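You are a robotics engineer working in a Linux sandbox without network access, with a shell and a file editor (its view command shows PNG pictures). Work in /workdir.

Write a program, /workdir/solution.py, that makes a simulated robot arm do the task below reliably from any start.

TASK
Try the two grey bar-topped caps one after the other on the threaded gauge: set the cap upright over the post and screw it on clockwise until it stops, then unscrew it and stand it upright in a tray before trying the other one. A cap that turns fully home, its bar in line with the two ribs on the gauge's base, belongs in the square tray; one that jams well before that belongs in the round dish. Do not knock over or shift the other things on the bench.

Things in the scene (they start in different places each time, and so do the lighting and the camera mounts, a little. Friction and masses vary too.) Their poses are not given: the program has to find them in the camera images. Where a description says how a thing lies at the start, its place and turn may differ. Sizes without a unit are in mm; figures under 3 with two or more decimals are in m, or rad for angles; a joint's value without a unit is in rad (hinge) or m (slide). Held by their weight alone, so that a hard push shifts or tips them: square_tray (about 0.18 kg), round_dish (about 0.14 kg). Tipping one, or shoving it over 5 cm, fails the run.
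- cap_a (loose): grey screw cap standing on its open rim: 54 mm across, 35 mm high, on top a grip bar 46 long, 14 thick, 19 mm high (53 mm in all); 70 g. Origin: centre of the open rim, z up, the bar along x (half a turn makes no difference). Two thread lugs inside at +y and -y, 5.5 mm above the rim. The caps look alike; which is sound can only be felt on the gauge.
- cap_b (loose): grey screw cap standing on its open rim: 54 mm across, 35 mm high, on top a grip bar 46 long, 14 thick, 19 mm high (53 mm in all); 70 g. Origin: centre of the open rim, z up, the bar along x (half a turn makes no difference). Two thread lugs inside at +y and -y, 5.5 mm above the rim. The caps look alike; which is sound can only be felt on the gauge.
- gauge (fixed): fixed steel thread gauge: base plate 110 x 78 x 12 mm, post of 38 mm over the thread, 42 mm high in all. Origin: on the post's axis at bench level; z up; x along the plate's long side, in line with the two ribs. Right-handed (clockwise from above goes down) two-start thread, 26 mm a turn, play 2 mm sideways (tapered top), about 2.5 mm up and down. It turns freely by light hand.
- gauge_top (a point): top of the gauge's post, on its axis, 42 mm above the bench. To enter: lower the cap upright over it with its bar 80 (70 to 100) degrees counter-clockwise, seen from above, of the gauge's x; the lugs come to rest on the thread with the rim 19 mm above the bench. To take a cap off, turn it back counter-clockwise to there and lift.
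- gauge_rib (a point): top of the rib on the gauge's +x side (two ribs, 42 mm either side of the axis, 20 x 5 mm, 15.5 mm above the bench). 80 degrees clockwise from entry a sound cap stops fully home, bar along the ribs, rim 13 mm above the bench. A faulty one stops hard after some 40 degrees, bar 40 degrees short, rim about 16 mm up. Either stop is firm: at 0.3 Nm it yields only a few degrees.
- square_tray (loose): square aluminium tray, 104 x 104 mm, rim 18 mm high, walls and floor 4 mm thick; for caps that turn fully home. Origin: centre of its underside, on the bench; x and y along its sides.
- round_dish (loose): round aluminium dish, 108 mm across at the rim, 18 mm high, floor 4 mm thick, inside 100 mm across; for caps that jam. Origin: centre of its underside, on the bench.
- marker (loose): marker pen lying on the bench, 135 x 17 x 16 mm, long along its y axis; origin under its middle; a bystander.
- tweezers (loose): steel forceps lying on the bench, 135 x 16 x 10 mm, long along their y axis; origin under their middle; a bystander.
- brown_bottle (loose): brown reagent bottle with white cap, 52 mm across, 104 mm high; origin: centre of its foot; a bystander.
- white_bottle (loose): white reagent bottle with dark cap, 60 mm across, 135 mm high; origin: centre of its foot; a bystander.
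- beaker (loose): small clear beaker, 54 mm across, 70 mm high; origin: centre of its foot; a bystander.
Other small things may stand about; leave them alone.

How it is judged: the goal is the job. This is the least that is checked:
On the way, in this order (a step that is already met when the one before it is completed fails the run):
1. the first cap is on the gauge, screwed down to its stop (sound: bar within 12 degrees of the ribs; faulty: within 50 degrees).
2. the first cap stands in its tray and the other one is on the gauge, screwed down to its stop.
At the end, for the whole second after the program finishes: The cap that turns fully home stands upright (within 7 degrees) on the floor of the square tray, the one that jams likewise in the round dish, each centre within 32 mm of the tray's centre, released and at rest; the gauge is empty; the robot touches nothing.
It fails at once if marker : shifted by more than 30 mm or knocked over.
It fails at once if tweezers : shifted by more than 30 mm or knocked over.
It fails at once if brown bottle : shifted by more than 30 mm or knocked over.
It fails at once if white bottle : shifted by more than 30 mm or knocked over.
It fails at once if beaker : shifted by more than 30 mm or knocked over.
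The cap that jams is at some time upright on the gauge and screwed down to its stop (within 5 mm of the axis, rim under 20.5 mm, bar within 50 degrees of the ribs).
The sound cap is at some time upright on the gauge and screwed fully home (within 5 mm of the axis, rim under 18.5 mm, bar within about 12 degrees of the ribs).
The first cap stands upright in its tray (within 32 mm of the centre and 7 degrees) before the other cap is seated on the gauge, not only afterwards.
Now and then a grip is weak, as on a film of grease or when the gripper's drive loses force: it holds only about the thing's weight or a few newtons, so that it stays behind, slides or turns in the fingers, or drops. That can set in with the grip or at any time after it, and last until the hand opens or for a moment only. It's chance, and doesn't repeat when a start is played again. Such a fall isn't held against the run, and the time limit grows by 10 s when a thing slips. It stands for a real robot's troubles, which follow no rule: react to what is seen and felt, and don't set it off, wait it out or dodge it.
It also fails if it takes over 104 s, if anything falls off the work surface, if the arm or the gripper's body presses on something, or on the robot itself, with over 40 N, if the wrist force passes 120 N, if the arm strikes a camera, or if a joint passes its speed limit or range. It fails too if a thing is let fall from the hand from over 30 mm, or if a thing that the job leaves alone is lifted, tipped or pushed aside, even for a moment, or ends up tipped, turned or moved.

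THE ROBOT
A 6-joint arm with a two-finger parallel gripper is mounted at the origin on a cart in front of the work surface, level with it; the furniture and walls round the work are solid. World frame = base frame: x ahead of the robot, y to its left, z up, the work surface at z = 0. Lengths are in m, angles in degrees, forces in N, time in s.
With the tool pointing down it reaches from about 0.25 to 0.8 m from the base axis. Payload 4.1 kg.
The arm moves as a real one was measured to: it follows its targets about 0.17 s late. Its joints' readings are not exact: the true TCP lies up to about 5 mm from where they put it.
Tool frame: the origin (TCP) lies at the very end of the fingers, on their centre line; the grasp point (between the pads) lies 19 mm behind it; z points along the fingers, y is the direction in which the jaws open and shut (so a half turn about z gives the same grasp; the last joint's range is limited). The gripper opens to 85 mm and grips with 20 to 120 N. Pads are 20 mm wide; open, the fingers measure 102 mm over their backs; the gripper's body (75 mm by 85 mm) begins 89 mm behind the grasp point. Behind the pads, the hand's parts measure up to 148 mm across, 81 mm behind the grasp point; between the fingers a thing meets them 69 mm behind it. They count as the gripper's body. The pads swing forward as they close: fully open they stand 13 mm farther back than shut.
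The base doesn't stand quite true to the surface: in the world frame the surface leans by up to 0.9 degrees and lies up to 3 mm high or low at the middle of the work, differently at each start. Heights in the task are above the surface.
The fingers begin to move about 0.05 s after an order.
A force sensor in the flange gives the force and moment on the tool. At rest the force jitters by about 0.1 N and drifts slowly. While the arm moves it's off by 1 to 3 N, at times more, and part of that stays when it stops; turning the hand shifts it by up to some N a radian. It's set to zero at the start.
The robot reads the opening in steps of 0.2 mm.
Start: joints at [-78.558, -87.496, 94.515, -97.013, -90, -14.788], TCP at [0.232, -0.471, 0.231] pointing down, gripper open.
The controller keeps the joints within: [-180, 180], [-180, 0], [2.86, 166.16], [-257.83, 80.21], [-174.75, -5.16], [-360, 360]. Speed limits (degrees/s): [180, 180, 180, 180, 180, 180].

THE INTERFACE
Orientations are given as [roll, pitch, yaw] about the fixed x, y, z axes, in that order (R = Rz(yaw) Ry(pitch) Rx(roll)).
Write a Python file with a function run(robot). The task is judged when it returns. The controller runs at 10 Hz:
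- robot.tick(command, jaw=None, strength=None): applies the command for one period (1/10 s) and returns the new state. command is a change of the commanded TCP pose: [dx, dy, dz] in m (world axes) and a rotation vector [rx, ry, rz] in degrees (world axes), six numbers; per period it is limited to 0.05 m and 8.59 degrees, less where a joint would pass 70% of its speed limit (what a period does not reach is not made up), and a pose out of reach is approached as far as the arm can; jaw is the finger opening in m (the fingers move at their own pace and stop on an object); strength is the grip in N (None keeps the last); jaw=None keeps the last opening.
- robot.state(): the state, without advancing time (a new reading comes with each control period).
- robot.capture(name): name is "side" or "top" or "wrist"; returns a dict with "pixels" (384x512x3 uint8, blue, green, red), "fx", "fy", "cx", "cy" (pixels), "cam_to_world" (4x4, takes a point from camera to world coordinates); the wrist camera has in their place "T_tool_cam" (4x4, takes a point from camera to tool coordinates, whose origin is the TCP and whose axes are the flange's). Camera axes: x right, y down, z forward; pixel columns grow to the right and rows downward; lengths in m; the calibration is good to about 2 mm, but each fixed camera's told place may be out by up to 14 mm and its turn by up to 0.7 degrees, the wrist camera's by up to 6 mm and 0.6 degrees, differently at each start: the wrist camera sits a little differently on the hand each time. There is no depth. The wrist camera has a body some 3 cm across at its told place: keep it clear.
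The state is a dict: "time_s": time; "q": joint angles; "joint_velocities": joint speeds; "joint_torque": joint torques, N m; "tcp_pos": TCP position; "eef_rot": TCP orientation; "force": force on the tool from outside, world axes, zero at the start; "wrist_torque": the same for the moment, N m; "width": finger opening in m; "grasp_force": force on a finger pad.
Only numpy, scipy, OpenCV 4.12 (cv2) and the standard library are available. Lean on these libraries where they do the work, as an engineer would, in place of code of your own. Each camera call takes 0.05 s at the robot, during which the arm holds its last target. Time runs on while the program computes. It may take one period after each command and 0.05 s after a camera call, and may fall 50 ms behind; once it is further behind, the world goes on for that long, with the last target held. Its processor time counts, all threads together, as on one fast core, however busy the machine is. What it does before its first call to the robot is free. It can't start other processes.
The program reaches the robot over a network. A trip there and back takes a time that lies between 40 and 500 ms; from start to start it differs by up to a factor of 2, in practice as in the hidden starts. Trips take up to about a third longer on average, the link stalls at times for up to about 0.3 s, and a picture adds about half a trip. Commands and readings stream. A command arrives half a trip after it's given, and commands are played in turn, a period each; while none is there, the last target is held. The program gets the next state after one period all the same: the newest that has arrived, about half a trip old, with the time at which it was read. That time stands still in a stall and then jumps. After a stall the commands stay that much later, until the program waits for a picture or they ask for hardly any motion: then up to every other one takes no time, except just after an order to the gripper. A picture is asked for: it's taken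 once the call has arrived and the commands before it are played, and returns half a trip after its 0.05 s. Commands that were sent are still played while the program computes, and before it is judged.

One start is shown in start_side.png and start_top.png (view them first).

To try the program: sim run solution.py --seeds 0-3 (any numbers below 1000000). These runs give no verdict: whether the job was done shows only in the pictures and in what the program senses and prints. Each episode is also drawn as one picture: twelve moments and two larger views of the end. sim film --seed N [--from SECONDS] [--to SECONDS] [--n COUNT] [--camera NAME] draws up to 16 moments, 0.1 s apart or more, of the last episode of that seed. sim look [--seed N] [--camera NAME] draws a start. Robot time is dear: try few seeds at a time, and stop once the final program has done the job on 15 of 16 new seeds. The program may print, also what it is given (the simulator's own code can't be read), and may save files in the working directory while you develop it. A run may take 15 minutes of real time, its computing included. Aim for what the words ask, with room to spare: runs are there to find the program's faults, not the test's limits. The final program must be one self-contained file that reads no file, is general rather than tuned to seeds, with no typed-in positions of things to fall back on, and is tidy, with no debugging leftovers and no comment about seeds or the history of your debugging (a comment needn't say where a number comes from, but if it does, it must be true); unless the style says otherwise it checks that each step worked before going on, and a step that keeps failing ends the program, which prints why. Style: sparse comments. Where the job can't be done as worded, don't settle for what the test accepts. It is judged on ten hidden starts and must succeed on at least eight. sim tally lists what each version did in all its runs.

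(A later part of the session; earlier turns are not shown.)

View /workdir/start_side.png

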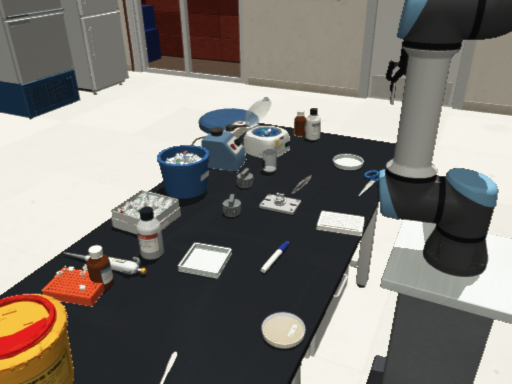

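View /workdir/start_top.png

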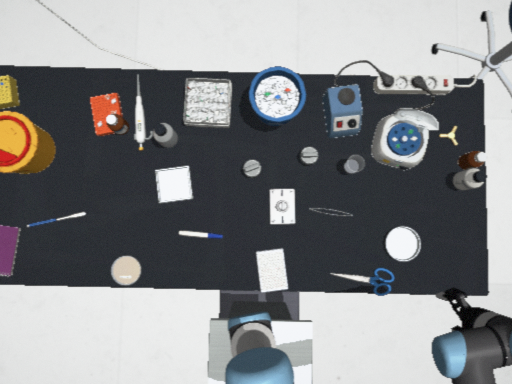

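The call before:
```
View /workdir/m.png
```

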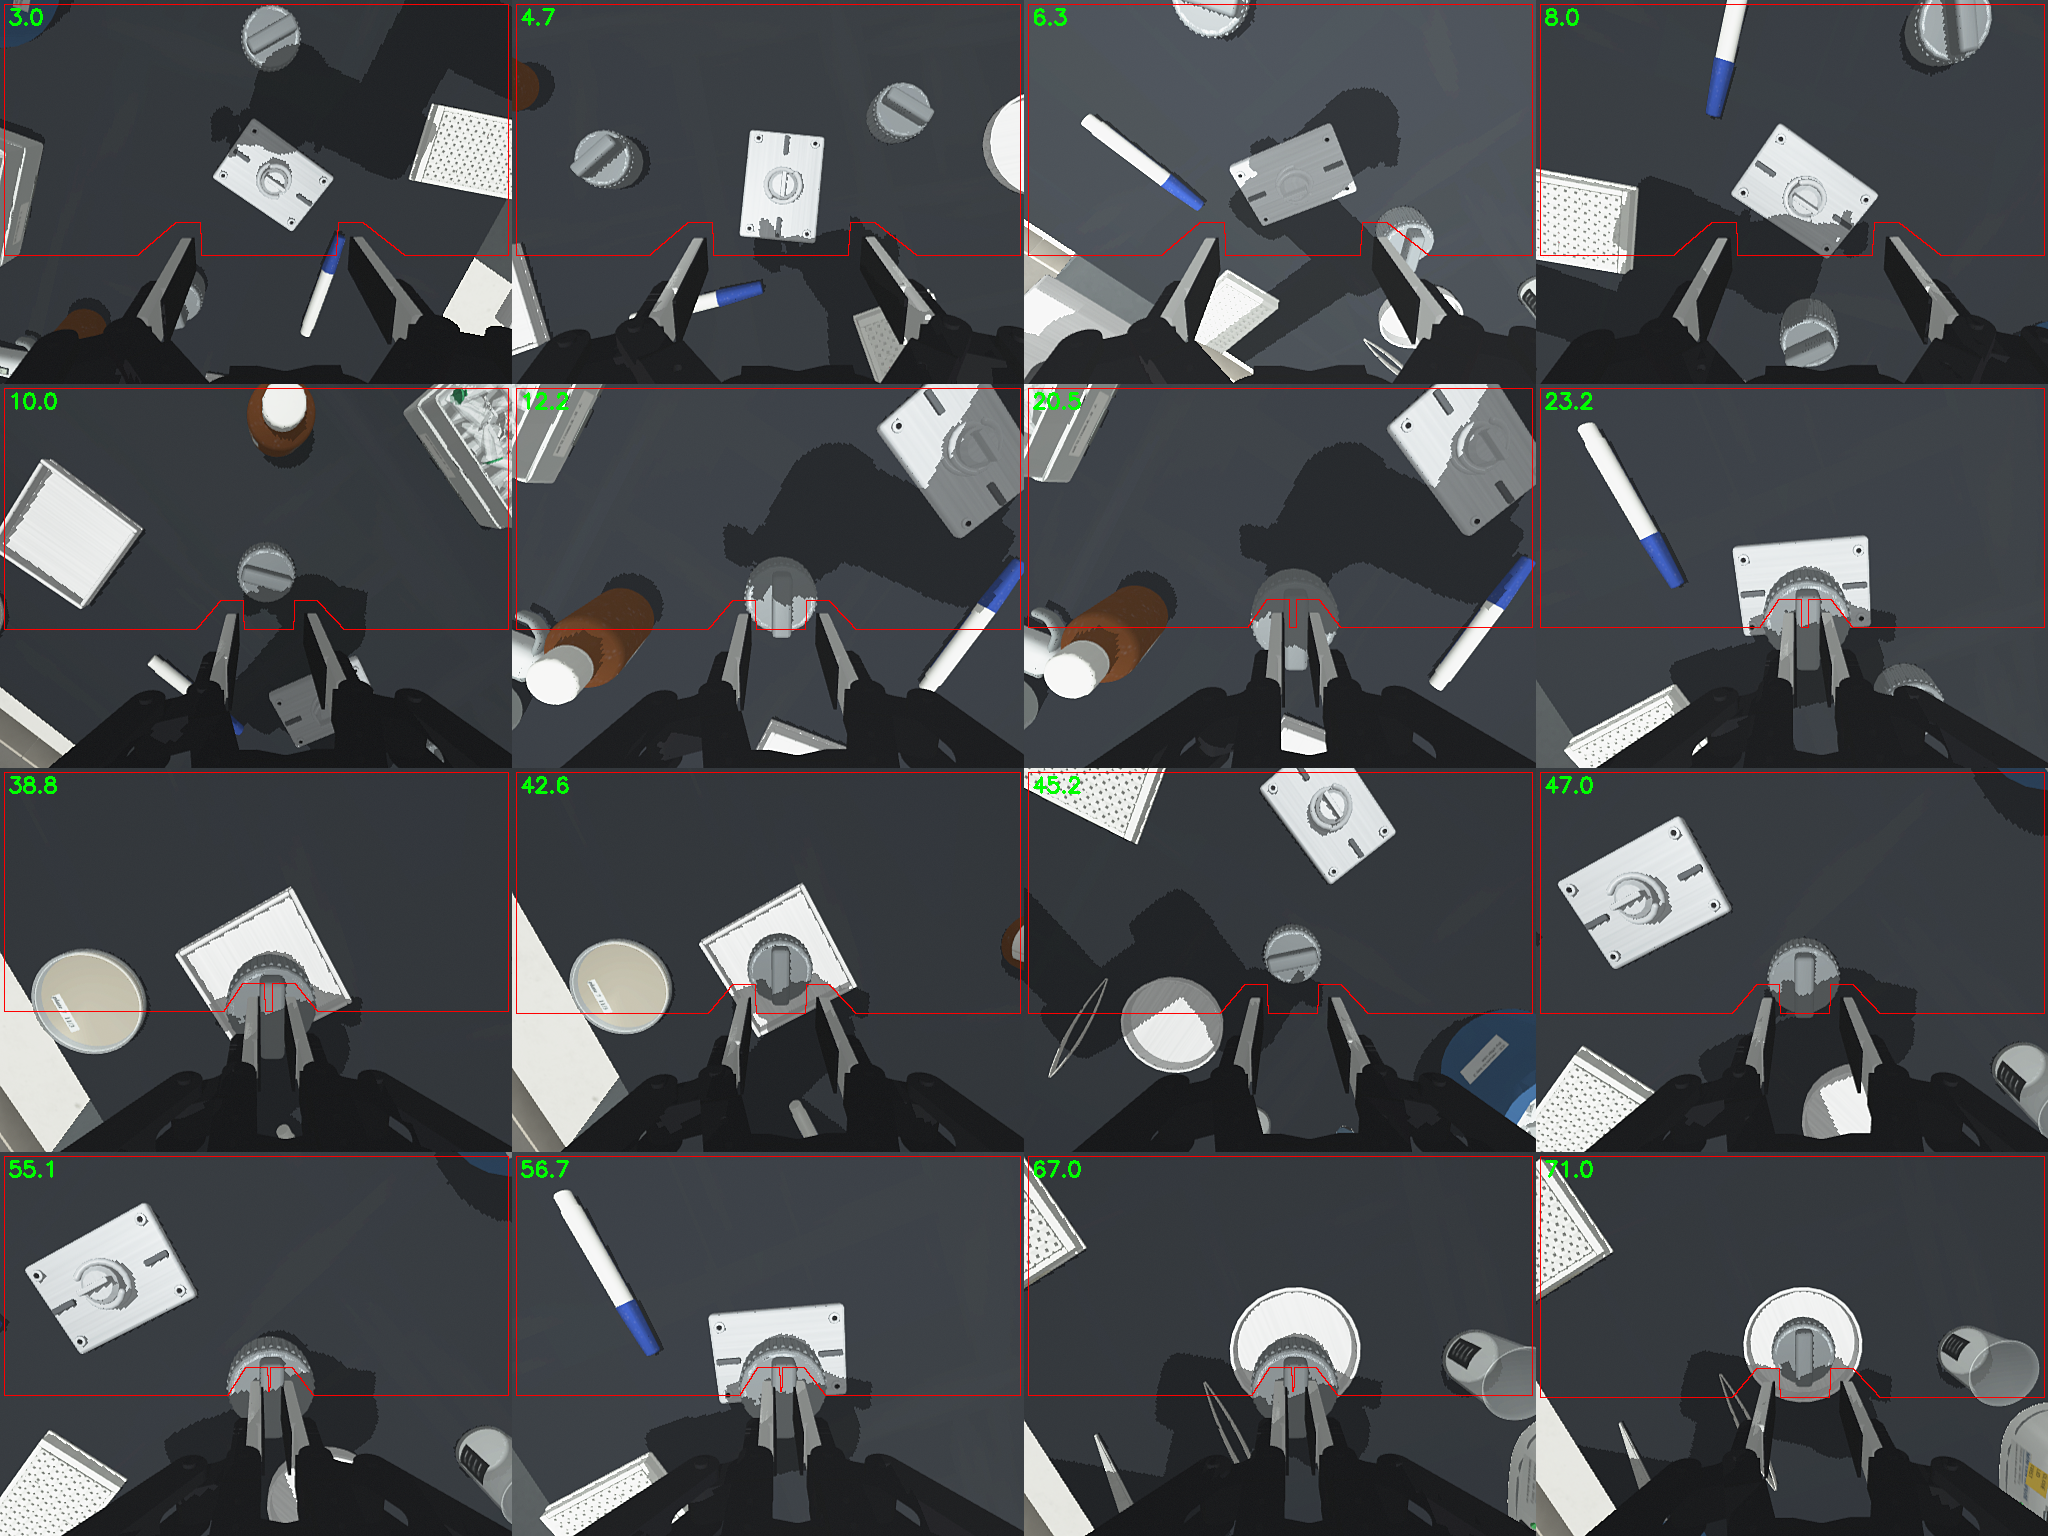

